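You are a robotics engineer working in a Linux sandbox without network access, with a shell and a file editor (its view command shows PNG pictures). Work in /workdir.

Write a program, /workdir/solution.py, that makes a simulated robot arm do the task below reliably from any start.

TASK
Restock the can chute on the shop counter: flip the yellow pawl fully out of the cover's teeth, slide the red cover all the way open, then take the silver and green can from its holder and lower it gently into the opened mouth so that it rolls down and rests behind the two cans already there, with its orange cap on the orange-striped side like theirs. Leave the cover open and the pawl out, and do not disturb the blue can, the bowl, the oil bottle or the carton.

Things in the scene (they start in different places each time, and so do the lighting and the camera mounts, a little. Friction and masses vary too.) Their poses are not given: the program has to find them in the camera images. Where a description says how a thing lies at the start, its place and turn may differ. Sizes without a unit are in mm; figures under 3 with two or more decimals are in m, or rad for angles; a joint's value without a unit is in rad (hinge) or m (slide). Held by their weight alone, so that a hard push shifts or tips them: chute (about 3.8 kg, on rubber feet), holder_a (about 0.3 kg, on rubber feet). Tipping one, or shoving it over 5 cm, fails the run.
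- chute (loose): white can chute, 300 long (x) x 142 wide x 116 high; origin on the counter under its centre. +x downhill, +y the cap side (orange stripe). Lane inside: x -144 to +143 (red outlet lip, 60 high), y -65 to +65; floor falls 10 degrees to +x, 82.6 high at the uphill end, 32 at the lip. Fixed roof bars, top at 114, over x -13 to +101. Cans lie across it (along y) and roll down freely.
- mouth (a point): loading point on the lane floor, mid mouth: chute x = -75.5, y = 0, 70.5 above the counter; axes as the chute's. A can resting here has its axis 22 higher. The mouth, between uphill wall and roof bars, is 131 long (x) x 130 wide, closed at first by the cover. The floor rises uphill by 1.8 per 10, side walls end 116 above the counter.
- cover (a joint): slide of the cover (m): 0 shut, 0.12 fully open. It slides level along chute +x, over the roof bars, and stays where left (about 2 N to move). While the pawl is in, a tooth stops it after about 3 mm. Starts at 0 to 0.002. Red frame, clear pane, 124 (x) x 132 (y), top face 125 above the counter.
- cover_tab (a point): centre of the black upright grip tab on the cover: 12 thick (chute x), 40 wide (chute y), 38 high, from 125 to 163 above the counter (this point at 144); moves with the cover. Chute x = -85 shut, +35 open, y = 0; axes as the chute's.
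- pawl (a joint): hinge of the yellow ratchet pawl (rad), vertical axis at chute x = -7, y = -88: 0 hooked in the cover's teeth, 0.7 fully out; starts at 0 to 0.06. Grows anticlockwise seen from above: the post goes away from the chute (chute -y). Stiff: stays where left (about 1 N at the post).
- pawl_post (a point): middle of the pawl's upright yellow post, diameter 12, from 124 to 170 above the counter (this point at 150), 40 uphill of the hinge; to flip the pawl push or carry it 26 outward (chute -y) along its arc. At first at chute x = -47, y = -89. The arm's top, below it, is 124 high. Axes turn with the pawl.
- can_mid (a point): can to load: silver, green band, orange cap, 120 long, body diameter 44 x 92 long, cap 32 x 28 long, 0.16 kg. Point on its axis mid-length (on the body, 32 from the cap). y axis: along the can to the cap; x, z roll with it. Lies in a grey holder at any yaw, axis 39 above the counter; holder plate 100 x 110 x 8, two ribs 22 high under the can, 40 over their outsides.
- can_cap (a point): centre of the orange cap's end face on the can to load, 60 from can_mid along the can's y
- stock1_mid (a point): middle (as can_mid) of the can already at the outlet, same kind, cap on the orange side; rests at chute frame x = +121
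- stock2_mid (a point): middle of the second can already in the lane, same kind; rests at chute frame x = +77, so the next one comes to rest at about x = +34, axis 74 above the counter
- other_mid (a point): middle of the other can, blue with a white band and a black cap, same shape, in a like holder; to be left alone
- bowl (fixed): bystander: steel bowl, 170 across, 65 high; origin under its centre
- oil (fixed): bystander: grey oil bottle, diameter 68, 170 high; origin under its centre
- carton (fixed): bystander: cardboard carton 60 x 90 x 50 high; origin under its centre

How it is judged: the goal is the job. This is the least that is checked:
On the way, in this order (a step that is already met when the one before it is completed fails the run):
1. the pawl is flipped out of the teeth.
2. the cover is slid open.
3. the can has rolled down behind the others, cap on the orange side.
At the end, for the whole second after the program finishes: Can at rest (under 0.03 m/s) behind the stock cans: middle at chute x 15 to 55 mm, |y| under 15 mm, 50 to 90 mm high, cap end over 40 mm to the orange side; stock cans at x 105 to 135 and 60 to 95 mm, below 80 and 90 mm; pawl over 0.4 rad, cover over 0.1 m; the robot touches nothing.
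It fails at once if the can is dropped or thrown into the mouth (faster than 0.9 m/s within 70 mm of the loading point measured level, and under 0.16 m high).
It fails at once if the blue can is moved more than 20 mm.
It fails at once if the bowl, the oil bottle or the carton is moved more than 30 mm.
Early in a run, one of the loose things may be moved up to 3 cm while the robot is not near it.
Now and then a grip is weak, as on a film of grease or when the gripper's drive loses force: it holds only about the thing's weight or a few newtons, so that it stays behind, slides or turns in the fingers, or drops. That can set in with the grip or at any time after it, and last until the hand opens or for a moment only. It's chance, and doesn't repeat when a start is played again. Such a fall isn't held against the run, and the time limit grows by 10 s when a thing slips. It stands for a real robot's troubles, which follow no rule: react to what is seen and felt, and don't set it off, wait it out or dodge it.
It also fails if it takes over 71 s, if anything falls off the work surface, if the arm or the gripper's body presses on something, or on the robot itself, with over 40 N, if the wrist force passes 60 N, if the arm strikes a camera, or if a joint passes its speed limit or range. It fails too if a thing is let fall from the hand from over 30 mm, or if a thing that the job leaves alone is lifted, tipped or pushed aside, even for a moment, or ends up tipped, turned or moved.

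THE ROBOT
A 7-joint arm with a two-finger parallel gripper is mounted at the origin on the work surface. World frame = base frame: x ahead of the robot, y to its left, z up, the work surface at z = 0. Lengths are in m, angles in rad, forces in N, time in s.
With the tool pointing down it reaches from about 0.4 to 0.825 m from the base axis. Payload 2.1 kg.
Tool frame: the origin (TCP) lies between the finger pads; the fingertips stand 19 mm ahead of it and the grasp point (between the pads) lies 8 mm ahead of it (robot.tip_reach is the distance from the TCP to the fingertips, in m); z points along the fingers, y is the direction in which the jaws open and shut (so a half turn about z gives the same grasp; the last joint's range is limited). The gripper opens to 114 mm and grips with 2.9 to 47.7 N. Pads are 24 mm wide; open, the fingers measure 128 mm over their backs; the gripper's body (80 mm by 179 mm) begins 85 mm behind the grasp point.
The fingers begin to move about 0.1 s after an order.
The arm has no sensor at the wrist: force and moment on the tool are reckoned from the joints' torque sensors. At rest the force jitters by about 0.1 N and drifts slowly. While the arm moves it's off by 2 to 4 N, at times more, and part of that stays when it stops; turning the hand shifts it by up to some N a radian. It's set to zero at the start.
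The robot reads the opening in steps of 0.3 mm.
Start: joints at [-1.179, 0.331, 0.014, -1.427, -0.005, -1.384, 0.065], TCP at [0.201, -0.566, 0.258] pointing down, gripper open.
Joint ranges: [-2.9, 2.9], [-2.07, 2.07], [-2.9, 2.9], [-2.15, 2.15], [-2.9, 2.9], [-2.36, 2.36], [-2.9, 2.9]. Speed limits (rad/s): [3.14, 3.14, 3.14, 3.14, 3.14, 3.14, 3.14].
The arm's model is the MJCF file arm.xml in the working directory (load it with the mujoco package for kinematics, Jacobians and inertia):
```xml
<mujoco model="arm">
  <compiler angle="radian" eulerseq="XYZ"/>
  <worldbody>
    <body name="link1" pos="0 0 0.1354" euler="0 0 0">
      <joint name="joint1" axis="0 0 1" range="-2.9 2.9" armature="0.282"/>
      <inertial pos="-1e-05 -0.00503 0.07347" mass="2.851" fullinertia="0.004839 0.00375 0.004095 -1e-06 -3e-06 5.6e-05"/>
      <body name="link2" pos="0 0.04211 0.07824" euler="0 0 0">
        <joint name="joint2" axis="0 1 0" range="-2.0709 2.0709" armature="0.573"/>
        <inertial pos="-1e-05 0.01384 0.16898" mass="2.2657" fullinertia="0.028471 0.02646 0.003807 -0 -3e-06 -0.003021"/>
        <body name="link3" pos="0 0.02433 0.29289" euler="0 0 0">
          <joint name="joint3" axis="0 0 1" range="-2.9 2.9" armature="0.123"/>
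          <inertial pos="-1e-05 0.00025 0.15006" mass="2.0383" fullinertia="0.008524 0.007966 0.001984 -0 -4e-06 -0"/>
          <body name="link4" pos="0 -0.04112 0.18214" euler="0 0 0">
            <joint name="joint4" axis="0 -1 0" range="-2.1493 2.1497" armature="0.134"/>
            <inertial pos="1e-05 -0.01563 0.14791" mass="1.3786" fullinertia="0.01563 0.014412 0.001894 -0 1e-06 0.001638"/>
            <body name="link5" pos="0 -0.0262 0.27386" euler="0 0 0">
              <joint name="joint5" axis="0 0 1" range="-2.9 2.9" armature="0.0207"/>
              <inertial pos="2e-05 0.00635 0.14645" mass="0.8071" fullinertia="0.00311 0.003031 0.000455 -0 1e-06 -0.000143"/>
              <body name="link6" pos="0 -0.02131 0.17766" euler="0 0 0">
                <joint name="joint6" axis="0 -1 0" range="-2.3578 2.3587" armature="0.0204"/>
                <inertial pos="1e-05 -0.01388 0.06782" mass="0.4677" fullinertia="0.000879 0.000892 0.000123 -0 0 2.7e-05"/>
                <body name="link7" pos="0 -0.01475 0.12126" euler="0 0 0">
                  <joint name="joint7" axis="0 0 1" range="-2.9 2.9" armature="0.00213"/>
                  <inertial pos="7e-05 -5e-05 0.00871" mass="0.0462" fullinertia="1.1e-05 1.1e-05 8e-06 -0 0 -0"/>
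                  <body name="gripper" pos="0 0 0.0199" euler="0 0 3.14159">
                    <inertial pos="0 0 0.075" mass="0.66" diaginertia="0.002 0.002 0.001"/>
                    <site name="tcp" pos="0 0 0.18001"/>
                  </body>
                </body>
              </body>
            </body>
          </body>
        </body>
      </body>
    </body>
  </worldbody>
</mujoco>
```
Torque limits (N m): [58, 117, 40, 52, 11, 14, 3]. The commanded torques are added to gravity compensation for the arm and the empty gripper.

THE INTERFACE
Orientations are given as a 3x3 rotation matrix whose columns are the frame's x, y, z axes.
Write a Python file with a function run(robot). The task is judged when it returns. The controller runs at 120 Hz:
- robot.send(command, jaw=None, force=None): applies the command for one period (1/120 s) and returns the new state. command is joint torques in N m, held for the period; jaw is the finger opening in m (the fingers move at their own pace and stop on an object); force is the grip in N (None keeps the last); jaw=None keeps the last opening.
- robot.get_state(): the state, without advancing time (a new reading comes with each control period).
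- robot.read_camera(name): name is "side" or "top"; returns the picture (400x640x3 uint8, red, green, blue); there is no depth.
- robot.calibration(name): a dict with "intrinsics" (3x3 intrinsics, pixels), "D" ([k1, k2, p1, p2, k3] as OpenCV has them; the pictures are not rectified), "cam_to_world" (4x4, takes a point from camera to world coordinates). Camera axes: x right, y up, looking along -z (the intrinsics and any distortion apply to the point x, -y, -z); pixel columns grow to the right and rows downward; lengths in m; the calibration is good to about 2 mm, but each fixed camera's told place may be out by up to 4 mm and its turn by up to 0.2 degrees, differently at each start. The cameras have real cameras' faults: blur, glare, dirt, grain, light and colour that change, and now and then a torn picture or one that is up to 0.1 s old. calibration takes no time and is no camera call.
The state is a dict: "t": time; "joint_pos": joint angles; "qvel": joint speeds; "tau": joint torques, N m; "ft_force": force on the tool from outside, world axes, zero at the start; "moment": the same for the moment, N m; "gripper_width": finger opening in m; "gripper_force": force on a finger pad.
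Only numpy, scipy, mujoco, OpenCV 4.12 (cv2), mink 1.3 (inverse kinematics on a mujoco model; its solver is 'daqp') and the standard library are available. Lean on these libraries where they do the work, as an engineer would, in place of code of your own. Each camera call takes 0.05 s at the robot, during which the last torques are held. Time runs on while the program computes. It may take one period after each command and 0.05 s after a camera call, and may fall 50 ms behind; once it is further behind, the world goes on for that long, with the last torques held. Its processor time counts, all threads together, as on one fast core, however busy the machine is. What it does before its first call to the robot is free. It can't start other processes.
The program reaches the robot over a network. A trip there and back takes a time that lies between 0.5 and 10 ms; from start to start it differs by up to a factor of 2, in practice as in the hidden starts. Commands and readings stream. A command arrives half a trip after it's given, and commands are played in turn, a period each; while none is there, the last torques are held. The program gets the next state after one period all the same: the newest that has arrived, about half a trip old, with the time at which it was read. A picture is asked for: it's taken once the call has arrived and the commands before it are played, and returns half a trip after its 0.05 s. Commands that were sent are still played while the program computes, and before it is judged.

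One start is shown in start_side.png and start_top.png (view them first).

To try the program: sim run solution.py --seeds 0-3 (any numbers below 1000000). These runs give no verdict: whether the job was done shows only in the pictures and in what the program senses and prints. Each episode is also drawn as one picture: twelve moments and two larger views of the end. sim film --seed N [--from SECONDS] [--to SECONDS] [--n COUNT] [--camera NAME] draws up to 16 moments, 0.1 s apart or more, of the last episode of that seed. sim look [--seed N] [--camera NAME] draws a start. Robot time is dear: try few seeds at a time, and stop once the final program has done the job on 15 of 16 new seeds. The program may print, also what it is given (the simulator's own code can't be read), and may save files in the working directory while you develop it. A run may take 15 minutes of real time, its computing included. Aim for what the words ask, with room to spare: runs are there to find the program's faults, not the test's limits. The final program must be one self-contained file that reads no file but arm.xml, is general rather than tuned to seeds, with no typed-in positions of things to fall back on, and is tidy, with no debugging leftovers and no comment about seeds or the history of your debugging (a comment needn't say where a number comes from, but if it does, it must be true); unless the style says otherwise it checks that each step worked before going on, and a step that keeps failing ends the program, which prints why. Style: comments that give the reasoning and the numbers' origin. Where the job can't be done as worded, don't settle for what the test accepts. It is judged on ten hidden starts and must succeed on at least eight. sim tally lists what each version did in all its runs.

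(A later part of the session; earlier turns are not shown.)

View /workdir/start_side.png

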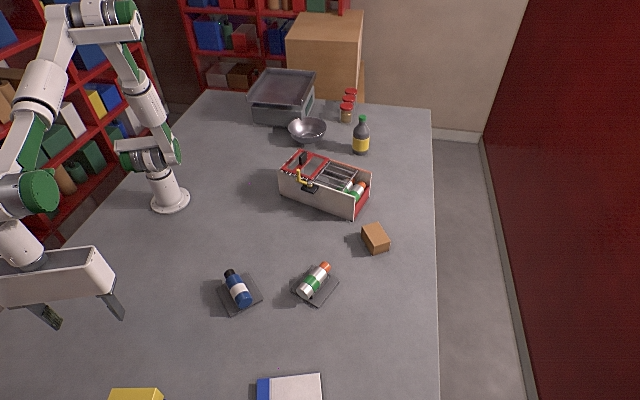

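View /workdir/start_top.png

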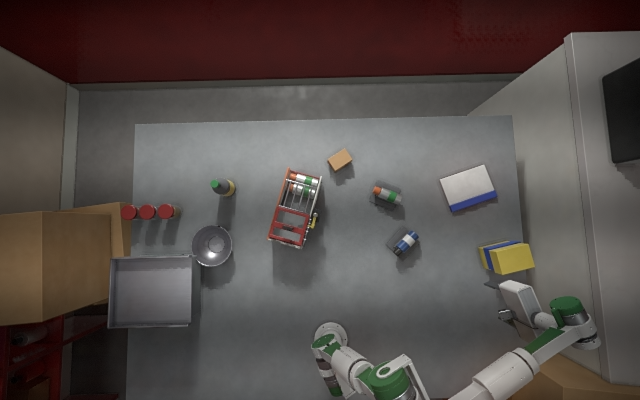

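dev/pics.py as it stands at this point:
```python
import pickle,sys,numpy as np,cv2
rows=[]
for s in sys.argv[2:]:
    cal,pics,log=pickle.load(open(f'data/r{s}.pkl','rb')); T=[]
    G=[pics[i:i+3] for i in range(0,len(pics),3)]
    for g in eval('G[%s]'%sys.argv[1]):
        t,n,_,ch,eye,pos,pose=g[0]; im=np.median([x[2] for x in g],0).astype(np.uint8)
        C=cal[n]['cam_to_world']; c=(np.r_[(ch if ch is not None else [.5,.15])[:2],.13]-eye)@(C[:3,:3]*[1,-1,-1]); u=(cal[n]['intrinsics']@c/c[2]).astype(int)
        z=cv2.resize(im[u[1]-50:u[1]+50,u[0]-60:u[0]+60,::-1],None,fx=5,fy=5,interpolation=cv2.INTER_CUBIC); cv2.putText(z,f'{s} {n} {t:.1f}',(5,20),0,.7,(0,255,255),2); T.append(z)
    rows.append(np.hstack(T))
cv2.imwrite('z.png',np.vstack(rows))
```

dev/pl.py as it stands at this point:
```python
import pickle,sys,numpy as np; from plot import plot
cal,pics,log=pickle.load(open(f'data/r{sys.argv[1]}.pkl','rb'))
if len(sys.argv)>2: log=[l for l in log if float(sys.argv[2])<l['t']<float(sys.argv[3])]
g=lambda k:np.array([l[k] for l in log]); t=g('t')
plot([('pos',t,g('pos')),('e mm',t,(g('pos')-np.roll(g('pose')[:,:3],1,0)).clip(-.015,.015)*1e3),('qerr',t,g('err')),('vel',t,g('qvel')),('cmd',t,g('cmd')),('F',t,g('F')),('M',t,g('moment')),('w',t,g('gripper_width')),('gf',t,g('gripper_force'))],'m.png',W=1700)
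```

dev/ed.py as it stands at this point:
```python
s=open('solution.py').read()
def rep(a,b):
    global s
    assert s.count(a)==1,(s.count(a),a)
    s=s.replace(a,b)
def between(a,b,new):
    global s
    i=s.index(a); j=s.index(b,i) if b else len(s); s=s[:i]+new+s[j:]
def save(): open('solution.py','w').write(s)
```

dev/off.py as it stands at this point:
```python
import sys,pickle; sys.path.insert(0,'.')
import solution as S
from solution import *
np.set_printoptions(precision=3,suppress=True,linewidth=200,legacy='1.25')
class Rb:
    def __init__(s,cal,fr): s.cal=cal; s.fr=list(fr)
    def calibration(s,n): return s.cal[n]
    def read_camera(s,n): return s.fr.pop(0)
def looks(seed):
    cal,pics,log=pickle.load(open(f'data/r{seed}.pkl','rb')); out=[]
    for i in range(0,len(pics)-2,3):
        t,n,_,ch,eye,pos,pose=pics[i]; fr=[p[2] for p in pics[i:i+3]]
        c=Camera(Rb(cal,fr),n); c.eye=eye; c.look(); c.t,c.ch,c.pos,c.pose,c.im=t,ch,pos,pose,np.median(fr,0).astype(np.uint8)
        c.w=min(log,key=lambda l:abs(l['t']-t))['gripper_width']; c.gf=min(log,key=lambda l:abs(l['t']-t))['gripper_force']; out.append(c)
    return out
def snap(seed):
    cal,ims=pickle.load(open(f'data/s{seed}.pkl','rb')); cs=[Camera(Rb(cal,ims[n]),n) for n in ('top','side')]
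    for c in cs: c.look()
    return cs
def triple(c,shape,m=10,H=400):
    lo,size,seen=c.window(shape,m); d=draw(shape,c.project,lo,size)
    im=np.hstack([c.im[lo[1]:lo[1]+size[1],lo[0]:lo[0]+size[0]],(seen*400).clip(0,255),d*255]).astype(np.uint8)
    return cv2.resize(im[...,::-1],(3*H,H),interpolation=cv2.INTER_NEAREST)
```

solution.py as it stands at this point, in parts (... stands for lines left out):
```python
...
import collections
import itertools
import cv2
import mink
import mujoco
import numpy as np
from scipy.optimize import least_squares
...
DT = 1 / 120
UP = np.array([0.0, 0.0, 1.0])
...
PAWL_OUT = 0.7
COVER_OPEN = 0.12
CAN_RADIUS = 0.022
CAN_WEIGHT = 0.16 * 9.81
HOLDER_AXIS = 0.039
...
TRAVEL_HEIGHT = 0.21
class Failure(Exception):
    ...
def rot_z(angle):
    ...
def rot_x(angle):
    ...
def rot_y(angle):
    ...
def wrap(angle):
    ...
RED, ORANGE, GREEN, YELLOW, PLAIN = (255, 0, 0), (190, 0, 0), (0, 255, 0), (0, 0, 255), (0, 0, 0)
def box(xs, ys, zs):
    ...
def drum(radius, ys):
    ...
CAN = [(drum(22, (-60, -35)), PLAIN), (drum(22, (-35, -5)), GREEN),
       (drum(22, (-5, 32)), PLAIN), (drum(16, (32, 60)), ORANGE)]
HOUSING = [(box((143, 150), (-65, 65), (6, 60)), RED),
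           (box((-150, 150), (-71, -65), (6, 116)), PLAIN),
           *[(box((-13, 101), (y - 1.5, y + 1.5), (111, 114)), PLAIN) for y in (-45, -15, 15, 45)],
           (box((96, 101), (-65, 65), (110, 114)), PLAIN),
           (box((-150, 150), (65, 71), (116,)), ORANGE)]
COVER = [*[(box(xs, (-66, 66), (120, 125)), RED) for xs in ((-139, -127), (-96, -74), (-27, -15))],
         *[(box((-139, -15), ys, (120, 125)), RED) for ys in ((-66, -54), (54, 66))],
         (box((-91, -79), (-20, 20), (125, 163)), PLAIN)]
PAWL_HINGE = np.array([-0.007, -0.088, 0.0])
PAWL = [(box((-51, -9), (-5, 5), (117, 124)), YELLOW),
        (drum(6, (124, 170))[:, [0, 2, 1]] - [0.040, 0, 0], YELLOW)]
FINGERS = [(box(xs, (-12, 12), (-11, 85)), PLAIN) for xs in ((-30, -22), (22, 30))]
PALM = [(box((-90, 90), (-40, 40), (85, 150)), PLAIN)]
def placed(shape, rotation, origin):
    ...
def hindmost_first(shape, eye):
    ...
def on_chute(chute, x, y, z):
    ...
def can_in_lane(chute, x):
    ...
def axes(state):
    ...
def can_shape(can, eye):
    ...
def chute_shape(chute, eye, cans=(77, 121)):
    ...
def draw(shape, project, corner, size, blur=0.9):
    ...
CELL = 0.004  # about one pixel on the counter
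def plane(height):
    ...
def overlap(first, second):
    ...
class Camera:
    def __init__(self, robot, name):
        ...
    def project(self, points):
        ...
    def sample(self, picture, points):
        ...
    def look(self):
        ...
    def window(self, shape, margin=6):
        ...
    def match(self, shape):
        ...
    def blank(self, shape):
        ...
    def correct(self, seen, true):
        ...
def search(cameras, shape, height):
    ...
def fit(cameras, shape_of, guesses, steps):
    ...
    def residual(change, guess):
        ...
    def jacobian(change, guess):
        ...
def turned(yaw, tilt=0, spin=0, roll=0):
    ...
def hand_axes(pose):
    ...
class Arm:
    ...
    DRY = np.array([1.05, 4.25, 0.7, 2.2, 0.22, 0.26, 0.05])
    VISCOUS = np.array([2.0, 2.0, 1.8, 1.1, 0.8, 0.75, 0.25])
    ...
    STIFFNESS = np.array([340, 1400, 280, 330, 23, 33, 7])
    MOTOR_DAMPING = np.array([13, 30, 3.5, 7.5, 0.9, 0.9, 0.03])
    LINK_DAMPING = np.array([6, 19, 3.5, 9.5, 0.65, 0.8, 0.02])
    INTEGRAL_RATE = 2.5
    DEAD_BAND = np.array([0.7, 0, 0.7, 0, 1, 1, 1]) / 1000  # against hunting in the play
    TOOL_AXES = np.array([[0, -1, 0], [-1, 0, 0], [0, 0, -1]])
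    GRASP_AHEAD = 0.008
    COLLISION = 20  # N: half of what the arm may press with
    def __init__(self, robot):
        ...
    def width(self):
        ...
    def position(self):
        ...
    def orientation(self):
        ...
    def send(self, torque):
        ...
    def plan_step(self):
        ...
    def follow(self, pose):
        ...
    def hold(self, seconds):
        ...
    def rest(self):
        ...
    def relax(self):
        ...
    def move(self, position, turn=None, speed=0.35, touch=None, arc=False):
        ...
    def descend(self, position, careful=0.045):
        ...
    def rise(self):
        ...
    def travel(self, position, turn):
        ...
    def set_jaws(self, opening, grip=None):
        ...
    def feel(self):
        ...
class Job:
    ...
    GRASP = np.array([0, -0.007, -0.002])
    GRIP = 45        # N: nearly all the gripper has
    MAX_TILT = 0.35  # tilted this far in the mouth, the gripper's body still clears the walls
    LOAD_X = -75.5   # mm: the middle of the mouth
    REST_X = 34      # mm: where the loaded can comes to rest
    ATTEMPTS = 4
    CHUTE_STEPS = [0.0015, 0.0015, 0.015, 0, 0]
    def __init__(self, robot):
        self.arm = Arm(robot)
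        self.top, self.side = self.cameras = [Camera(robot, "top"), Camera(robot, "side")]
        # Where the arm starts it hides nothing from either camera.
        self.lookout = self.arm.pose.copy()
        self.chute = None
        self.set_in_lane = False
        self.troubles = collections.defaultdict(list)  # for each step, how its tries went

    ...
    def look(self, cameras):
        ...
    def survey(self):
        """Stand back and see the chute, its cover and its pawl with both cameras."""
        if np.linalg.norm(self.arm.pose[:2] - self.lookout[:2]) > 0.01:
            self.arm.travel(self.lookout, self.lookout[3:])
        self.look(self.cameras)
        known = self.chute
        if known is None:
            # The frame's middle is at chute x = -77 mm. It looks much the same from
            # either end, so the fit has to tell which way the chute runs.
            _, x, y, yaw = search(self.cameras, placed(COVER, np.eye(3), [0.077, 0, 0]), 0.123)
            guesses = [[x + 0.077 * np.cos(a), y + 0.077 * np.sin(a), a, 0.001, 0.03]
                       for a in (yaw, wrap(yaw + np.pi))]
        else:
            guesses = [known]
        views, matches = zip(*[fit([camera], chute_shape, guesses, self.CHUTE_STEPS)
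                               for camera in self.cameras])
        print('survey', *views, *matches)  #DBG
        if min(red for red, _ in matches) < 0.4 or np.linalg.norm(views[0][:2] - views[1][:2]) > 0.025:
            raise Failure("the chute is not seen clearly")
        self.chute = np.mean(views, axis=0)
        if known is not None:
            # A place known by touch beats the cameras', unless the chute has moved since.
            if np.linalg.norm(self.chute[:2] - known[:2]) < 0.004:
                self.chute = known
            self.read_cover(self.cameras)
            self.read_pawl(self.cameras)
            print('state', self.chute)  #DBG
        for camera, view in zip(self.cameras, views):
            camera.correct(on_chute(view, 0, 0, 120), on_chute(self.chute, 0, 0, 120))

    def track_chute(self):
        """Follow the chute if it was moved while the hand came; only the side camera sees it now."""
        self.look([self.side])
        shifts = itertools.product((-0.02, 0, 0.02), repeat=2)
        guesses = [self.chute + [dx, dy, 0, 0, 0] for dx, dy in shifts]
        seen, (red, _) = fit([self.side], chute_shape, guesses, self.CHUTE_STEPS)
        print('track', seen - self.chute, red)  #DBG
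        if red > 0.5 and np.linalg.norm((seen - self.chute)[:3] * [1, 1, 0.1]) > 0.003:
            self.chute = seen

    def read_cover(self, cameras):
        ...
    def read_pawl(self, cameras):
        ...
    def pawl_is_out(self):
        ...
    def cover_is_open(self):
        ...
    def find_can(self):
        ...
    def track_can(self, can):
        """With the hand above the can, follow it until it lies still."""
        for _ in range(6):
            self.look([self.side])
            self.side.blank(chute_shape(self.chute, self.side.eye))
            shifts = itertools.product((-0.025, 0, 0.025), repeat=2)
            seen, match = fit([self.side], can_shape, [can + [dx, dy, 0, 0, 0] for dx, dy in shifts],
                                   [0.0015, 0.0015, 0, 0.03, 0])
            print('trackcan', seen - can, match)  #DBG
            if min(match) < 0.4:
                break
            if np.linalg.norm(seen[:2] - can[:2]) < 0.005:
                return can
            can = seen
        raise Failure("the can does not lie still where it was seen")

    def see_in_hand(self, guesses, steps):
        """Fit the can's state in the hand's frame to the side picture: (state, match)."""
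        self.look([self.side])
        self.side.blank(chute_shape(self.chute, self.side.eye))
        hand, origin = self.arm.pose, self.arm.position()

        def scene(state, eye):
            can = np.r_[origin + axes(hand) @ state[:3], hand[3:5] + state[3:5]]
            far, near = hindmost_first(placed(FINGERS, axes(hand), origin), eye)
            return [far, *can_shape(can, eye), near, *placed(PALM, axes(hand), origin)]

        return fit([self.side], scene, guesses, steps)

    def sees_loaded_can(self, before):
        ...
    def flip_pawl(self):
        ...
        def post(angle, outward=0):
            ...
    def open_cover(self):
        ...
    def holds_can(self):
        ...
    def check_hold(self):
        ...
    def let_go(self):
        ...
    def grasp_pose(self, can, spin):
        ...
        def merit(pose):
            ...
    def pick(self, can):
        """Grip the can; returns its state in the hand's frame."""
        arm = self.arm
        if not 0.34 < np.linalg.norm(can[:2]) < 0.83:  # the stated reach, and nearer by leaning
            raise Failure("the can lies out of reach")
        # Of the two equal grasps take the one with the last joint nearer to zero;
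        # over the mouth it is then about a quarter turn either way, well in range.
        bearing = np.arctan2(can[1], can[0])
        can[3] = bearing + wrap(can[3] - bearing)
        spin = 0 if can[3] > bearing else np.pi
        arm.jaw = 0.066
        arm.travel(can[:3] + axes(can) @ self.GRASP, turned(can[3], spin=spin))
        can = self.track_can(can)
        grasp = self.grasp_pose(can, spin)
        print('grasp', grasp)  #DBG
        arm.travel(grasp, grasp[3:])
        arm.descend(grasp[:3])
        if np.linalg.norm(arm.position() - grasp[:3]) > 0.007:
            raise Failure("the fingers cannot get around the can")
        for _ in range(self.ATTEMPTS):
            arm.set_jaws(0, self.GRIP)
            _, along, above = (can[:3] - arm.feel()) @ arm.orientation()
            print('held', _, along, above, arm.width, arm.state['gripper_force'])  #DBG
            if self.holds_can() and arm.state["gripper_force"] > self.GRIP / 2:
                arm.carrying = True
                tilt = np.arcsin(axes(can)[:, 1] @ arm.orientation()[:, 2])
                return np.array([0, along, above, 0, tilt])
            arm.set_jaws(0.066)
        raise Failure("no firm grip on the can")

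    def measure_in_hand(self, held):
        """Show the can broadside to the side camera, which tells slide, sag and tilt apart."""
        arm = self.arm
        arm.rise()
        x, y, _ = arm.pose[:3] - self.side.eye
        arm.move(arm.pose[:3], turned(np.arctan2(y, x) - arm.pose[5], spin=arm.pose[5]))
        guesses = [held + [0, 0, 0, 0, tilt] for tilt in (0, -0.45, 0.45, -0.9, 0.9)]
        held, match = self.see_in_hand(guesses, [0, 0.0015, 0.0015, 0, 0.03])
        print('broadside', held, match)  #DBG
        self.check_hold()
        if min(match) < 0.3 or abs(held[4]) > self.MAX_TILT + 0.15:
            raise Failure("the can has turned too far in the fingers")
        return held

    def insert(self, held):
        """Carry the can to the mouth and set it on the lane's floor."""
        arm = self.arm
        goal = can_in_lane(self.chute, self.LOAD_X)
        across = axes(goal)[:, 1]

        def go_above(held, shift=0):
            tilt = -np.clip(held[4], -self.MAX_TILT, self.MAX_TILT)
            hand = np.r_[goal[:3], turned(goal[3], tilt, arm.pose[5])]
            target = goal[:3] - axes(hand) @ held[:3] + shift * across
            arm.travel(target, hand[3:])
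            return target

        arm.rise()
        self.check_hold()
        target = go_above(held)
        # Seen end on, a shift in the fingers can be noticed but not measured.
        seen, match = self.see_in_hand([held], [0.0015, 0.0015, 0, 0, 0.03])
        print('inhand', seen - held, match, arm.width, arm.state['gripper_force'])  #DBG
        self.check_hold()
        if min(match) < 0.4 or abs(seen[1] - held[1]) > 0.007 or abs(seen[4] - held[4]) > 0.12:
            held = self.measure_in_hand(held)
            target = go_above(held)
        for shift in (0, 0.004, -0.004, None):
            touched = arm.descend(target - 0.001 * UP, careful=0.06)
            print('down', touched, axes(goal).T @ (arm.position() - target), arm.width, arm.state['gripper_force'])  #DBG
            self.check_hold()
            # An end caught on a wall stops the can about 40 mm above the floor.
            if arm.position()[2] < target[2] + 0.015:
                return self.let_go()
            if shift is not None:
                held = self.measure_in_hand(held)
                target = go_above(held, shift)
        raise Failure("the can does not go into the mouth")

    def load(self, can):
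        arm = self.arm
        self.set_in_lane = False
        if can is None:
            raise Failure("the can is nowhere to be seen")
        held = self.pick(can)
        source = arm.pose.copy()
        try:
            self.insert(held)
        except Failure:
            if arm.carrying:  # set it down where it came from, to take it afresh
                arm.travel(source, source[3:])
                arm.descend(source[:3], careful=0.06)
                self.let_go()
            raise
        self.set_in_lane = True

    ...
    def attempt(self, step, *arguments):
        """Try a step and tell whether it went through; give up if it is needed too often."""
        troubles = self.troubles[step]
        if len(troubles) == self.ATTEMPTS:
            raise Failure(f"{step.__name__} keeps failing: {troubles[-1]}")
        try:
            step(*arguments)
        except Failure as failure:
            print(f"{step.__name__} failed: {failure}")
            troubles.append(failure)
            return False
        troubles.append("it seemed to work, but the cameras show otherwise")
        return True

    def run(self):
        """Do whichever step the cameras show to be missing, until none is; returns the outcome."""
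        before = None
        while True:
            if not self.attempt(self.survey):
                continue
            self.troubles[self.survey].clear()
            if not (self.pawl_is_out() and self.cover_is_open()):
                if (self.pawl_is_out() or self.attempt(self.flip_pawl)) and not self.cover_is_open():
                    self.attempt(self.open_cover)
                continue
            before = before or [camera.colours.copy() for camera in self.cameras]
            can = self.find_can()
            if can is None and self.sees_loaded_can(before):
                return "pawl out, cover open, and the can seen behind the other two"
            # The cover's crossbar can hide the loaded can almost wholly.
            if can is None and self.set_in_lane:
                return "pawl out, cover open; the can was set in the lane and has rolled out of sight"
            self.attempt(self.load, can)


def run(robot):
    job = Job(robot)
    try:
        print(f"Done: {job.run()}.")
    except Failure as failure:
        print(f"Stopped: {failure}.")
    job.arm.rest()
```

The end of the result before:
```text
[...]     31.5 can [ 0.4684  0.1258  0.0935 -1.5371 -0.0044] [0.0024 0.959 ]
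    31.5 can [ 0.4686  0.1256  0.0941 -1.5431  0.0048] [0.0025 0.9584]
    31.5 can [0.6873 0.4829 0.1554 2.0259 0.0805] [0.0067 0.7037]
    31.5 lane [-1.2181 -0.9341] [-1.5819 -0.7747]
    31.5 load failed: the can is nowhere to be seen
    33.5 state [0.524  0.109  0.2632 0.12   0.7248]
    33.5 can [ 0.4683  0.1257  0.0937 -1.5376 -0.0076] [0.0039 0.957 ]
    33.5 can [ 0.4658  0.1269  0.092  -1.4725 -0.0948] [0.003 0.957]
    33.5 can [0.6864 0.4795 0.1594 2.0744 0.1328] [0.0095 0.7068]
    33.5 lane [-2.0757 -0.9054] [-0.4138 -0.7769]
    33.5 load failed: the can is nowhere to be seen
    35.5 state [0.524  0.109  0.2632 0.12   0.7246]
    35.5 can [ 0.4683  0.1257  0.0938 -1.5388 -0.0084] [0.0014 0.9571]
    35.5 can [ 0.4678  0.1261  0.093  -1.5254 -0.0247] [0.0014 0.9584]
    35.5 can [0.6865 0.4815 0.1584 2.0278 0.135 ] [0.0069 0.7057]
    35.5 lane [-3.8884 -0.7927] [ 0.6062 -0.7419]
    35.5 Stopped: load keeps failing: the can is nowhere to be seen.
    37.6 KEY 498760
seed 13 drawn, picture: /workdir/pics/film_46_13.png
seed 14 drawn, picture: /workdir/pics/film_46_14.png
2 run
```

```bash
cd /workdir; python dev/pics.py -2: 14; python dev/pl.py 8 37 47
```

View /workdir/z.png

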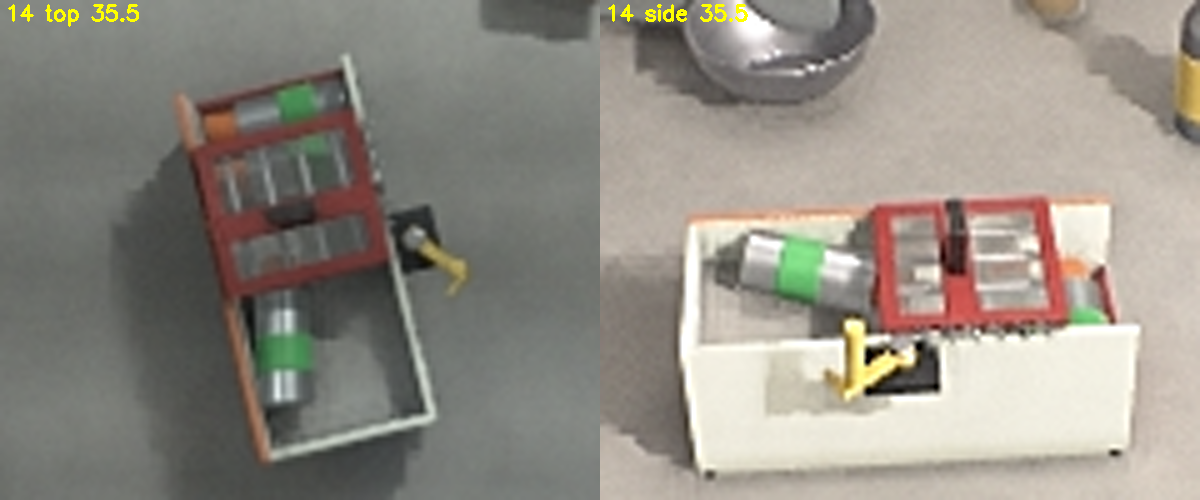

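```bash
cd /workdir; python - <<'E'
import sys; sys.path.insert(0,'dev')
from ed import *
between('''        else:
            guesses = [known]''',"        print('survey'",'''            fits = [fit([camera], chute_shape, guesses, self.CHUTE_STEPS) for camera in self.cameras]
        else:
            fits = [self.refit_chute(camera) for camera in self.cameras]
        views, matches = zip(*fits)
''')
between('    def track_chute',"        print('track'",'''    def refit_chute(self, camera):
        """Fit the chute where it was or, failing that, up to 3 cm from there: (state, match)."""
        seen, match = fit([camera], chute_shape, [self.chute], self.CHUTE_STEPS)
        if match[0] > 0.8 and np.linalg.norm(seen[:2] - self.chute[:2]) < 0.003:
            return seen, match
        shifts = itertools.product((-0.02, 0, 0.02), repeat=2)
        guesses = [self.chute + [dx, dy, 0, 0, 0] for dx, dy in shifts]
        return fit([camera], chute_shape, guesses, self.CHUTE_STEPS)

    def track_chute(self):
        """Follow the chute if it was moved while the hand came; only the side camera sees it now."""
        self.look([self.side])
        seen, (red, _) = self.refit_chute(self.side)
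''')
rep('''        self.look([self.side])
        self.side.blank(chute_shape(self.chute, self.side.eye))
        hand,''','''        self.side.blank(chute_shape(self.chute, self.side.eye))
        hand,''')
rep("to the side picture:","to the last side picture:")
rep('''        guesses = [held + [0''','''        self.look([self.side])
        guesses = [held + [0''')
rep('''        goal = can_in_lane(self.chute, self.LOAD_X)
        across = axes(goal)[:, 1]

        def go_above(held, shift=0):
''','''
        def go_above(held, shift=0):
            """Hold the can level over the mouth; returns the grasp point that sets it down."""
            goal = can_in_lane(self.chute, self.LOAD_X)
''')
rep("shift * across\n","shift * axes(goal)[:, 1]\n")
rep('''        target = go_above(held)
        # Seen end on''','''        go_above(held)
        self.check_hold()
        self.track_chute()
        # Seen end on''')
rep('''            target = go_above(held)
        for shift in (0, 0.004, -0.004, None):
            touched = arm.descend''','''        for shift in (0, 0, 0.004, -0.004):
            target = go_above(held, shift)
            touched = arm.descend''')
between('            # An end caught','        raise Failure("the can does not go','''            if arm.position()[2] < target[2] + 0.015:
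                self.let_go()
                return
            # An end caught on a wall stops the can about 40 mm above the floor.
            # Measure it anew, and if that does not help try a little to each side.
            held = self.measure_in_hand(held)
''')
rep("touched = arm.descend","arm.descend"); rep("'down', touched,","'down',")
rep("        self.set_in_lane = False\n        self.troubles","        self.troubles")
rep("        self.set_in_lane = False\n","")
rep("        self.set_in_lane = True\n","")
between('''                return "pawl out, cover open, and''',"            self.attempt(self.load","                return\n")
rep("until none is; returns the outcome.","until none is.")
rep('''        print(f"Done: {job.run()}.")''','''        job.run()
        print("Done: pawl out, cover open, and the can seen behind the other two.")''')
rep("the can is nowhere to be seen","the can is seen neither in the open nor behind the other two")
rep('''    def load(self, can):
''','''    def load(self, can):
        """Take the can from where it lies and put it into the mouth."""
''')
save()
E
OMP_NUM_THREADS=1 python - <<'E'
import sys; sys.path.insert(0,'dev')
from off import *
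rg=np.random.default_rng(0); A=[];B=[]
for s in range(2,15):
    for c in looks(s):
        if c.ch is None: continue
        j=Job.__new__(Job); j.chute=c.ch; base,m=j.refit_chute(c)
        if c.gf>2: A.append(np.r_[(base-c.ch)[:3]*[1e3,1e3,100],m[0]])
        if c.t<4 or 18<c.t<20 or c.gf>2:
            a=rg.uniform(0,6.3); r=rg.uniform(.01,.03); j.chute=c.ch+[r*np.cos(a),r*np.sin(a),rg.uniform(-.1,.1),0,0]
            B.append(np.linalg.norm((j.refit_chute(c)[0]-base)[:3]*[1e3,1e3,100]))
print(np.array(A)); print(len(B),np.sort(B)[-8:])
E
cp solution.py dev/solution_dbg.py; sed -i '/#DBG/d' solution.py; sed -n '300,$p' solution.py
```

```text
[[ 0.005 -0.     0.002  0.951]
 [ 0.518 -0.07   0.485  0.937]
 [ 0.403 -0.217  0.28   0.935]
 [ 0.586 -0.588  1.241  0.925]
 [ 0.381 -0.053  0.75   0.917]
 [ 0.511 -0.226  0.583  0.936]
 [ 0.     0.     0.     0.932]
 [ 0.006 -0.001 -0.     0.925]
 [ 0.282  0.079 -0.232  0.907]
 [ 0.544 -0.387  0.343  0.926]
 [ 0.419 -0.495  0.34   0.932]
 [ 0.6   -0.204  0.089  0.933]
 [ 0.071  0.174  0.332  0.941]]
52 [0.334 0.334 0.378 0.41  0.467 0.505 0.557 0.964]
    """The hand's frame: the jaws close along x, and z runs up the fingers."""
    return axes(pose) @ rot_y(pose[6])


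class Arm:
    # Joint friction, fitted to a recorded move.
    DRY = np.array([1.05, 4.25, 0.7, 2.2, 0.22, 0.26, 0.05])
    VISCOUS = np.array([2.0, 2.0, 1.8, 1.1, 0.8, 0.75, 0.25])
    # The gears have play: qvel is the motor's speed, joint_pos the link's angle.
    # Within the play a motor has only its own inertia, which with the network's
    # delay limits its damping; more damping comes from the link's speed. The
    # gains are rounded from a tuning on a model with play, friction and delay.
    STIFFNESS = np.array([340, 1400, 280, 330, 23, 33, 7])
    MOTOR_DAMPING = np.array([13, 30, 3.5, 7.5, 0.9, 0.9, 0.03])
    LINK_DAMPING = np.array([6, 19, 3.5, 9.5, 0.65, 0.8, 0.02])
    INTEGRAL_RATE = 2.5
    DEAD_BAND = np.array([0.7, 0, 0.7, 0, 1, 1, 1]) / 1000  # against hunting in the play
    TOOL_AXES = np.array([[0, -1, 0], [-1, 0, 0], [0, 0, -1]])
    GRASP_AHEAD = 0.008
    COLLISION = 20  # N: half of what the arm may press with

    def __init__(self, robot):
        self.robot = robot
        self.model = mujoco.MjModel.from_xml_path("arm.xml")
        self.data = mujoco.MjData(self.model)
        self.plan = mink.Configuration(self.model)
        # The elbow is kept from straightening and from its stop at -2.15. Position
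        # far outweighs orientation, so at either end of the reach the hand leans.
        self.model.joint("joint4").range[:] = -2.15, -0.45
        self.limits = [mink.ConfigurationLimit(self.model, gain=0.1, min_distance_from_limits=0.05)]
        self.reach = mink.FrameTask("tcp", "site", position_cost=10, orientation_cost=0.3)
        # The spare degree of freedom keeps joint 3 at zero: elbow up.
        self.elbow = mink.PostureTask(self.model, cost=[0, 0, 3, 0, 0, 0, 0], gain=0.02)
        self.elbow.set_target(np.zeros(7))
        self.state = robot.get_state()
        self.force = np.zeros(3)
        self.jaw = self.grip = None
        self.carrying = False
        self.speed, self.error, self.integral = np.zeros((3, 7))
        self.plan.update(np.array(self.state["joint_pos"]))
        position = self.position()
        jaw_axis = -self.data.site("tcp").xmat.reshape(3, 3)[:, 1]
        self.pose = np.r_[position, turned(np.arctan2(jaw_axis[1], jaw_axis[0]))]
        for _ in range(10):  # the hand starts a little off plumb
            self.plan_step()

    @property
    def width(self):
        return self.state["gripper_width"]

    def position(self):
        """Where the grasp point really is."""
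        self.data.qpos[:] = self.state["joint_pos"]
        mujoco.mj_fwdPosition(self.model, self.data)
        tcp = self.data.site("tcp")
        return tcp.xpos + self.GRASP_AHEAD * tcp.xmat.reshape(3, 3)[:, 2]

    def orientation(self):
        """The hand's real orientation, as hand_axes gives the intended one."""
        return self.data.site("tcp").xmat.reshape(3, 3) @ (rot_z(self.pose[5]) @ self.TOOL_AXES).T

    def send(self, torque):
        if self.carrying:
            jacobian = np.zeros((3, 7))
            mujoco.mj_jacSite(self.model, self.data, jacobian, None, self.model.site("tcp").id)
            torque = torque + CAN_WEIGHT * jacobian[2]
        self.state = self.robot.send(torque, jaw=self.jaw, force=self.grip)
        self.force += 0.15 * (self.state["ft_force"] - self.force)

    def plan_step(self):
        """Advance the planned joint angles towards self.pose; returns their speeds."""
        rotation = hand_axes(self.pose) @ rot_z(self.pose[5]) @ self.TOOL_AXES
        self.reach.set_target(mink.SE3.from_rotation_and_translation(
            mink.SO3.from_matrix(rotation), self.pose[:3] - self.GRASP_AHEAD * rotation[:, 2]))
        speed = mink.solve_ik(self.plan, [self.reach, self.elbow], DT, "daqp",
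                              damping=1e-4, limits=self.limits)
        speed = speed.clip(-2.1, 2.1)  # the joints' limit is 3.14
        self.plan.integrate_inplace(speed, DT)
        return speed

    def follow(self, pose):
        """One control period towards a pose close to the last one."""
        self.pose = pose
        error = self.plan.q - self.state["joint_pos"]
        speed = self.plan_step()
        acceleration = ((speed - self.speed) / DT).clip(-8, 8)  # no kick from a sudden stop
        self.speed = speed

        # What the integral has learnt is mostly friction: let it go when a joint reverses.
        direction = np.tanh(self.speed / 0.01)
        stale = (self.integral * direction < 0) & (error * direction > 0)
        self.integral *= 1 - 0.15 * abs(direction) * stale
        excess = error - error.clip(-self.DEAD_BAND, self.DEAD_BAND)
        self.integral += self.INTEGRAL_RATE * self.STIFFNESS * excess * DT
        self.integral = self.integral.clip(-2 * self.DRY, 2 * self.DRY)

        self.position()
        torque = np.zeros(7)
        mujoco.mj_mulM(self.model, self.data, torque, acceleration)
        torque += self.VISCOUS * self.speed + 0.9 * self.DRY * direction
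        torque += self.STIFFNESS * error + self.integral
        torque += self.MOTOR_DAMPING * (self.speed - self.state["qvel"])
        torque += self.LINK_DAMPING * ((error - self.error) / DT).clip(-0.2, 0.2)
        self.error = error
        self.send(torque)

    def hold(self, seconds):
        for _ in range(round(seconds / DT)):
            self.follow(self.pose)

    def rest(self):
        """Leave the arm to its own friction, which holds it while no commands come."""
        self.hold(0.2)  # also outlasts a picture that is 0.1 s old
        self.integral[:] = 0
        self.send(np.zeros(7))

    def relax(self):
        """Stop pressing on whatever has held the hand back."""
        self.integral[:] = 0
        self.move(self.position())
        self.integral[:] = 0

    def move(self, position, turn=None, speed=0.35, touch=None, arc=False):
        """Go to a position, at a peak of `speed`; `turn` holds the pose's new angles.

        The path is straight, or with `arc` swings about the base. With `touch`,
        stop and return True once that force (N) opposes the move.
        """
        start = self.pose
        change = np.r_[position, start[3:] if turn is None else turn] - start
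        distance = np.linalg.norm(change[:3])
        first, last = complex(*start[:2]), complex(*position[:2])
        swing = np.angle(last / first)
        angle = max(abs(change[3] + change[5] - swing), abs(swing), 3 * np.hypot(change[4], change[6]))
        # A minimum-jerk move peaks at 1.875 d/T and 5.8 d/T^2.
        # Allow 2 rad/s, 1.3 m/s^2 and 6 rad/s^2.
        duration = max(1.875 * max(distance / speed, angle / 2),
                       np.sqrt(5.8 * max(distance / 1.3, angle / 6)), 0.25)
        # Near full stretch a small move of the hand is a large one of the elbow.
        duration *= np.interp(max(abs(first), abs(last)), [0.72, 0.83], [1, 2])
        heading = change[:3] / max(distance, 1e-9)
        bias = self.force.copy()
        for u in np.linspace(0, 1, round(duration / DT) + 1)[1:]:
            progress = u ** 3 * (10 - 15 * u + 6 * u * u)
            pose = start + change * progress
            if arc:
                point = first * (last / first) ** progress
                pose[:2] = point.real, point.imag
            self.follow(pose)
            if touch and (bias - self.force) @ heading > touch:
                return True
            if -self.force @ heading > self.COLLISION:
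                self.integral[:] = 0
                self.pose[:3] = self.position()
                self.hold(0.3)
                raise Failure("the hand ran into something")
        return False

    def descend(self, position, careful=0.045):
        """Go down, the last stretch slowly; returns True if something is in the way."""
        # The force reading is off by up to 4 N in motion, so both thresholds lie above that.
        return (self.move(position + careful * UP, speed=0.25, touch=10)
                or self.move(position, speed=0.08, touch=7))

    def rise(self):
        if self.pose[2] < TRAVEL_HEIGHT - 0.005:
            self.move([*self.pose[:2], TRAVEL_HEIGHT])

    def travel(self, position, turn):
        """Go over the top of everything to above a position."""
        self.rise()
        self.move([*position[:2], max(position[2], TRAVEL_HEIGHT)], turn, speed=0.75, arc=True)

    def set_jaws(self, opening, grip=None):
        """Open or close the jaws, and wait until they stand still."""
        self.jaw, self.grip = opening, grip
        self.hold(0.15)  # they start 0.1 s late
        for _ in range(20):
            before = self.width
            self.hold(0.075)
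            if abs(self.width - before) < 0.0005:
                break

    def feel(self):
        """The grasp point's mean position over a moment."""
        positions = []
        for _ in range(18):
            self.follow(self.pose)
            positions.append(self.position())
        return np.mean(positions, axis=0)


# --------------------------------------------------------------------------
# The job
# --------------------------------------------------------------------------
class Job:
    # The grasp point in the can's frame. Along the can it lies between the middle
    # (0) and the body's centre (-14 mm), where the centre of mass should be. 2 mm
    # below the axis leaves the uphill fingertip about 3 mm above the sloping floor.
    GRASP = np.array([0, -0.007, -0.002])
    GRIP = 45        # N: nearly all the gripper has
    MAX_TILT = 0.35  # tilted this far in the mouth, the gripper's body still clears the walls
    LOAD_X = -75.5   # mm: the middle of the mouth
    REST_X = 34      # mm: where the loaded can comes to rest
    ATTEMPTS = 4
    CHUTE_STEPS = [0.0015, 0.0015, 0.015, 0, 0]

    def __init__(self, robot):
        self.arm = Arm(robot)
        self.top, self.side = self.cameras = [Camera(robot, "top"), Camera(robot, "side")]
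        # Where the arm starts it hides nothing from either camera.
        self.lookout = self.arm.pose.copy()
        self.chute = None
        self.troubles = collections.defaultdict(list)  # for each step, how its tries went

    # ---- looking ---------------------------------------------------------

    def look(self, cameras):
        self.arm.rest()
        for camera in cameras:
            camera.look()

    def survey(self):
        """Stand back and see the chute, its cover and its pawl with both cameras."""
        if np.linalg.norm(self.arm.pose[:2] - self.lookout[:2]) > 0.01:
            self.arm.travel(self.lookout, self.lookout[3:])
        self.look(self.cameras)
        known = self.chute
        if known is None:
            # The frame's middle is at chute x = -77 mm. It looks much the same from
            # either end, so the fit has to tell which way the chute runs.
            _, x, y, yaw = search(self.cameras, placed(COVER, np.eye(3), [0.077, 0, 0]), 0.123)
            guesses = [[x + 0.077 * np.cos(a), y + 0.077 * np.sin(a), a, 0.001, 0.03]
                       for a in (yaw, wrap(yaw + np.pi))]
            fits = [fit([camera], chute_shape, guesses, self.CHUTE_STEPS) for camera in self.cameras]
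        else:
            fits = [self.refit_chute(camera) for camera in self.cameras]
        views, matches = zip(*fits)
        if min(red for red, _ in matches) < 0.4 or np.linalg.norm(views[0][:2] - views[1][:2]) > 0.025:
            raise Failure("the chute is not seen clearly")
        self.chute = np.mean(views, axis=0)
        if known is not None:
            # A place known by touch beats the cameras', unless the chute has moved since.
            if np.linalg.norm(self.chute[:2] - known[:2]) < 0.004:
                self.chute = known
            self.read_cover(self.cameras)
            self.read_pawl(self.cameras)
        for camera, view in zip(self.cameras, views):
            camera.correct(on_chute(view, 0, 0, 120), on_chute(self.chute, 0, 0, 120))

    def refit_chute(self, camera):
        """Fit the chute where it was or, failing that, up to 3 cm from there: (state, match)."""
        seen, match = fit([camera], chute_shape, [self.chute], self.CHUTE_STEPS)
        if match[0] > 0.8 and np.linalg.norm(seen[:2] - self.chute[:2]) < 0.003:
            return seen, match
        shifts = itertools.product((-0.02, 0, 0.02), repeat=2)
        guesses = [self.chute + [dx, dy, 0, 0, 0] for dx, dy in shifts]
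        return fit([camera], chute_shape, guesses, self.CHUTE_STEPS)

    def track_chute(self):
        """Follow the chute if it was moved while the hand came; only the side camera sees it now."""
        self.look([self.side])
        seen, (red, _) = self.refit_chute(self.side)
        if red > 0.5 and np.linalg.norm((seen - self.chute)[:3] * [1, 1, 0.1]) > 0.003:
            self.chute = seen

    def read_cover(self, cameras):
        guesses = [[*self.chute[:3], slide, self.chute[4]] for slide in np.linspace(0, COVER_OPEN, 7)]
        self.chute, _ = fit(cameras, chute_shape, guesses, [0, 0, 0, 0.0015, 0])

    def read_pawl(self, cameras):
        guesses = [[*self.chute[:4], angle] for angle in (0.1, 0.4, PAWL_OUT)]
        self.chute, _ = fit(cameras, chute_shape, guesses, [0, 0, 0, 0, 0.05])

    def pawl_is_out(self):
        return self.chute[4] > PAWL_OUT - 0.12  # about a pixel at the post

    def cover_is_open(self):
        return self.chute[3] > COVER_OPEN - 0.004  # about a pixel

    def find_can(self):
        """The can's state in the last survey, wherever it lies in the open, or None."""
        # The stock cans look the same: blank what the chute accounts for.
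        for camera in self.cameras:
            camera.blank(chute_shape(self.chute, camera.eye))
        # In the holder, on the counter, in the mouth, on top of the chute.
        for height in (HOLDER_AXIS, CAN_RADIUS, 0.095, 0.118, 0.142):
            # The colours are seen on the can's upper side, a little above its axis.
            score, x, y, yaw = search(self.cameras, CAN, height + 0.006)
            if score < 0.55:
                continue
            can, match = fit(self.cameras, can_shape, [[x, y, height, yaw, 0]],
                             [0.0015, 0.0015, 0.0015, 0.03, 0.03])
            # Both band and cap must be there (the oil bottle's cap is green too),
            # and only the chute can be holding a can up high.
            x, y, z = rot_z(-self.chute[2]) @ (can[:3] - on_chute(self.chute, 0, 0, 0))
            if min(match) < 0.45 or (z > 0.075 and (abs(x) > 0.17 or abs(y) > 0.12)):
                continue
            # A known height is better than a triangulated one.
            for level, tolerance in ((HOLDER_AXIS, 0.008), (CAN_RADIUS, 0.005)):
                if abs(can[2] - level) < tolerance and abs(can[4]) < 0.12:
                    can, _ = fit(self.cameras, can_shape, [[*can[:2], level, can[3], 0]],
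                                 [0.0015, 0.0015, 0, 0.03, 0])
            return can
        return None

    def track_can(self, can):
        """With the hand above the can, follow it until it lies still."""
        for _ in range(6):
            self.look([self.side])
            self.side.blank(chute_shape(self.chute, self.side.eye))
            shifts = itertools.product((-0.025, 0, 0.025), repeat=2)
            seen, match = fit([self.side], can_shape, [can + [dx, dy, 0, 0, 0] for dx, dy in shifts],
                                   [0.0015, 0.0015, 0, 0.03, 0])
            if min(match) < 0.4:
                break
            if np.linalg.norm(seen[:2] - can[:2]) < 0.005:
                return can
            can = seen
        raise Failure("the can does not lie still where it was seen")

    def see_in_hand(self, guesses, steps):
        """Fit the can's state in the hand's frame to the last side picture: (state, match)."""
        self.side.blank(chute_shape(self.chute, self.side.eye))
        hand, origin = self.arm.pose, self.arm.position()

        def scene(state, eye):
            can = np.r_[origin + axes(hand) @ state[:3], hand[3:5] + state[3:5]]
            far, near = hindmost_first(placed(FINGERS, axes(hand), origin), eye)
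            return [far, *can_shape(can, eye), near, *placed(PALM, axes(hand), origin)]

        return fit([self.side], scene, guesses, steps)

    def sees_loaded_can(self, before):
        """Has a band or a cap appeared behind the stock cans since the pictures `before`?"""
        scores = []
        for camera, old in zip(self.cameras, before):
            camera.look()
            full = chute_shape(self.chute, camera.eye, cans=(self.REST_X, 77, 121))
            corner, size, seen = camera.window(full)
            old = old[corner[1]:, corner[0]:][:size[1], :size[0]]
            change = seen - old * overlap(seen, old) / overlap(old, old)  # the light may have changed
            change -= change.mean(axis=(0, 1))
            empty = draw(chute_shape(self.chute, camera.eye), camera.project, corner, size)
            expected = (draw(full, camera.project, corner, size) - empty).clip(0)
            # In standard deviations of the change all over the chute.
            noise = change.std(axis=(0, 1)) * np.sqrt(overlap(expected, expected))
            scores.append(overlap(expected, change)[:2] / (noise[:2] + 1e-9))
        # In sample pictures the sum stayed under 11 with no new can and over 38 with one.
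        return np.sum(scores) > 22

    # ---- pawl and cover --------------------------------------------------

    def flip_pawl(self):
        """Straddle the post and sweep it to its stop with the inside of a finger."""
        arm, gap = self.arm, 40  # mm

        def post(angle, outward=0):
            return on_chute(self.chute, -7 - 40 * np.cos(angle), -88 - 40 * np.sin(angle) - outward, 150)

        arm.jaw = gap / 1000
        # From over the mouth the hand hides little of the chute and none of the pawl.
        arm.travel(on_chute(self.chute, -47, -20, 0), turned(self.chute[2] + np.pi / 2))
        self.track_chute()
        arm.travel(post(self.chute[4]), turned(self.chute[2] + np.pi / 2))
        if arm.move(post(self.chute[4]), speed=0.1, touch=7):
            raise Failure("a finger came down on the pawl's post")
        # Aiming 10 mm past the stop covers the cameras' error; the wrist yields that at a few N.
        slack = gap / 2 - 6
        arm.move(post(PAWL_OUT, slack + 10), speed=0.08, touch=8)
        arm.hold(0.15)
        arm.relax()
        arm.move(post(PAWL_OUT))
        arm.travel(on_chute(self.chute, -85, 0, 0), arm.pose[3:])
        self.look([self.side])
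        self.read_pawl([self.side])
        if not self.pawl_is_out():
            raise Failure(f"the pawl is only at {self.chute[4]:.2f} rad")

    def open_cover(self):
        """Slide the cover to its stop, measuring the chute's place on the way."""
        arm, chute = self.arm, self.chute
        along, across, _ = rot_z(chute[2]).T
        tab = on_chute(chute, -85 + 1000 * chute[3], 0, 150)

        # Pinching the tab's 40 mm width pulls the yielding hand onto the lane's centre line.
        arm.jaw = 0.066
        arm.travel(tab, turned(chute[2] + np.pi / 2))
        if arm.move(tab, speed=0.1, touch=7):
            raise Failure("a finger came down on the cover's tab")
        arm.set_jaws(0, 20)
        offset = across * ((arm.feel() - tab) @ across)
        width = arm.width
        arm.set_jaws(0.066)
        if abs(width - 0.040) > 0.0015:
            raise Failure("the fingers did not close on the tab")

        # With the jaws along the slide a finger pushes the tab face on. The stop
        # shows as the hand staying behind while its target goes 18 mm further.
        arm.move(tab + offset, turned(chute[2]))
        arm.set_jaws(0, 20)
        stop = on_chute(chute, 35, 0, 150) + offset
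        if not arm.move(stop - 0.008 * along, speed=0.15, touch=12):
            arm.move(stop + 0.018 * along, speed=0.06, touch=10)
        beyond = (arm.feel() - stop) @ along - (arm.width - 0.012) / 2
        arm.relax()
        arm.set_jaws(max(0.04, arm.width + 0.01))
        if abs(beyond) > 0.010:  # more than the cameras can be out
            chute[3] = np.clip(COVER_OPEN + beyond, 0, COVER_OPEN)
            raise Failure("the cover did not reach its stop")
        offset += along * beyond
        chute[:2] += offset[:2]
        chute[3] = COVER_OPEN
        for camera in self.cameras:
            camera.correct(tab, tab + offset)

    # ---- the can ---------------------------------------------------------

    def holds_can(self):
        return abs(self.arm.width - 2 * CAN_RADIUS) < 0.003

    def check_hold(self):
        if not self.holds_can():
            self.arm.hold(0.4)  # time for the jaws to shut if it has gone
            if self.arm.width < 0.02:  # narrower than even the cap
                self.arm.carrying = False
                raise Failure("the can slipped out of the fingers")

    def let_go(self):
        """Open by 5 mm a side, which keeps the uphill finger off the floor, and withdraw slowly."""
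        self.arm.carrying = False
        self.arm.set_jaws(2 * CAN_RADIUS + 0.010)
        self.arm.move(self.arm.pose[:3] + 0.045 * UP, speed=0.08)

    def grasp_pose(self, can, spin):
        """The squarest grasp that keeps the gripper's body 10 mm clear of the chute.

        A can that has fallen beside the chute needs the hand to lean away.
        """
        top = [(x, y, 120) for x in range(-150, 151, 15) for y in (-71, -35, 0, 35, 71)]
        post = [(-38 + dx, -114 + dy, z) for dx in (-6, 6) for dy in (-6, 6) for z in (120, 145, 170)]
        obstacles = np.array([on_chute(self.chute, *point) for point in top + post])
        place = can[:3] + axes(can) @ self.GRASP
        square = np.clip(can[4], -self.MAX_TILT, self.MAX_TILT)

        def merit(pose):
            x, y, z = ((obstacles - place) @ hand_axes(pose)).T
            clearance = np.max([abs(x) - 0.09, abs(y) - 0.04, 0.085 - z], axis=0).min()
            return min(clearance, 0.010) - 0.01 * (abs(pose[4] - square) + abs(pose[6]))

        # Rolled by more than 0.25, the lower fingertip would meet the counter.
        return max((np.r_[place, turned(can[3], tilt, spin, roll)]
                    for tilt in [square, *np.linspace(-self.MAX_TILT, self.MAX_TILT, 7)]
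                    for roll in np.linspace(-0.25, 0.25, 5)), key=merit)

    def pick(self, can):
        """Grip the can; returns its state in the hand's frame."""
        arm = self.arm
        if not 0.34 < np.linalg.norm(can[:2]) < 0.83:  # the stated reach, and nearer by leaning
            raise Failure("the can lies out of reach")
        # Of the two equal grasps take the one with the last joint nearer to zero;
        # over the mouth it is then about a quarter turn either way, well in range.
        bearing = np.arctan2(can[1], can[0])
        can[3] = bearing + wrap(can[3] - bearing)
        spin = 0 if can[3] > bearing else np.pi
        arm.jaw = 0.066
        arm.travel(can[:3] + axes(can) @ self.GRASP, turned(can[3], spin=spin))
        can = self.track_can(can)
        grasp = self.grasp_pose(can, spin)
        arm.travel(grasp, grasp[3:])
        arm.descend(grasp[:3])
        if np.linalg.norm(arm.position() - grasp[:3]) > 0.007:
            raise Failure("the fingers cannot get around the can")
        for _ in range(self.ATTEMPTS):
            arm.set_jaws(0, self.GRIP)
            _, along, above = (can[:3] - arm.feel()) @ arm.orientation()
            if self.holds_can() and arm.state["gripper_force"] > self.GRIP / 2:
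                arm.carrying = True
                tilt = np.arcsin(axes(can)[:, 1] @ arm.orientation()[:, 2])
                return np.array([0, along, above, 0, tilt])
            arm.set_jaws(0.066)
        raise Failure("no firm grip on the can")

    def measure_in_hand(self, held):
        """Show the can broadside to the side camera, which tells slide, sag and tilt apart."""
        arm = self.arm
        arm.rise()
        x, y, _ = arm.pose[:3] - self.side.eye
        arm.move(arm.pose[:3], turned(np.arctan2(y, x) - arm.pose[5], spin=arm.pose[5]))
        self.look([self.side])
        guesses = [held + [0, 0, 0, 0, tilt] for tilt in (0, -0.45, 0.45, -0.9, 0.9)]
        held, match = self.see_in_hand(guesses, [0, 0.0015, 0.0015, 0, 0.03])
        self.check_hold()
        if min(match) < 0.3 or abs(held[4]) > self.MAX_TILT + 0.15:
            raise Failure("the can has turned too far in the fingers")
        return held

    def insert(self, held):
        """Carry the can to the mouth and set it on the lane's floor."""
        arm = self.arm

        def go_above(held, shift=0):
            """Hold the can level over the mouth; returns the grasp point that sets it down."""
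            goal = can_in_lane(self.chute, self.LOAD_X)
            tilt = -np.clip(held[4], -self.MAX_TILT, self.MAX_TILT)
            hand = np.r_[goal[:3], turned(goal[3], tilt, arm.pose[5])]
            target = goal[:3] - axes(hand) @ held[:3] + shift * axes(goal)[:, 1]
            arm.travel(target, hand[3:])
            return target

        arm.rise()
        self.check_hold()
        go_above(held)
        self.check_hold()
        self.track_chute()
        # Seen end on, a shift in the fingers can be noticed but not measured.
        seen, match = self.see_in_hand([held], [0.0015, 0.0015, 0, 0, 0.03])
        self.check_hold()
        if min(match) < 0.4 or abs(seen[1] - held[1]) > 0.007 or abs(seen[4] - held[4]) > 0.12:
            held = self.measure_in_hand(held)
        for shift in (0, 0, 0.004, -0.004):
            target = go_above(held, shift)
            arm.descend(target - 0.001 * UP, careful=0.06)
            self.check_hold()
            if arm.position()[2] < target[2] + 0.015:
                self.let_go()
                return
            # An end caught on a wall stops the can about 40 mm above the floor.
            # Measure it anew, and if that does not help try a little to each side.
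            held = self.measure_in_hand(held)
        raise Failure("the can does not go into the mouth")

    def load(self, can):
        """Take the can from where it lies and put it into the mouth."""
        arm = self.arm
        if can is None:
            raise Failure("the can is seen neither in the open nor behind the other two")
        held = self.pick(can)
        source = arm.pose.copy()
        try:
            self.insert(held)
        except Failure:
            if arm.carrying:  # set it down where it came from, to take it afresh
                arm.travel(source, source[3:])
                arm.descend(source[:3], careful=0.06)
                self.let_go()
            raise

    # ---- the order of things ---------------------------------------------

    def attempt(self, step, *arguments):
        """Try a step and tell whether it went through; give up if it is needed too often."""
        troubles = self.troubles[step]
        if len(troubles) == self.ATTEMPTS:
            raise Failure(f"{step.__name__} keeps failing: {troubles[-1]}")
        try:
            step(*arguments)
        except Failure as failure:
            print(f"{step.__name__} failed: {failure}")
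            troubles.append(failure)
            return False
        troubles.append("it seemed to work, but the cameras show otherwise")
        return True

    def run(self):
        """Do whichever step the cameras show to be missing, until none is."""
        before = None
        while True:
            if not self.attempt(self.survey):
                continue
            self.troubles[self.survey].clear()
            if not (self.pawl_is_out() and self.cover_is_open()):
                if (self.pawl_is_out() or self.attempt(self.flip_pawl)) and not self.cover_is_open():
                    self.attempt(self.open_cover)
                continue
            before = before or [camera.colours.copy() for camera in self.cameras]
            can = self.find_can()
            if can is None and self.sees_loaded_can(before):
                return
            self.attempt(self.load, can)


def run(robot):
    job = Job(robot)
    try:
        job.run()
        print("Done: pawl out, cover open, and the can seen behind the other two.")
    except Failure as failure:
        print(f"Stopped: {failure}.")
    job.arm.rest()
```

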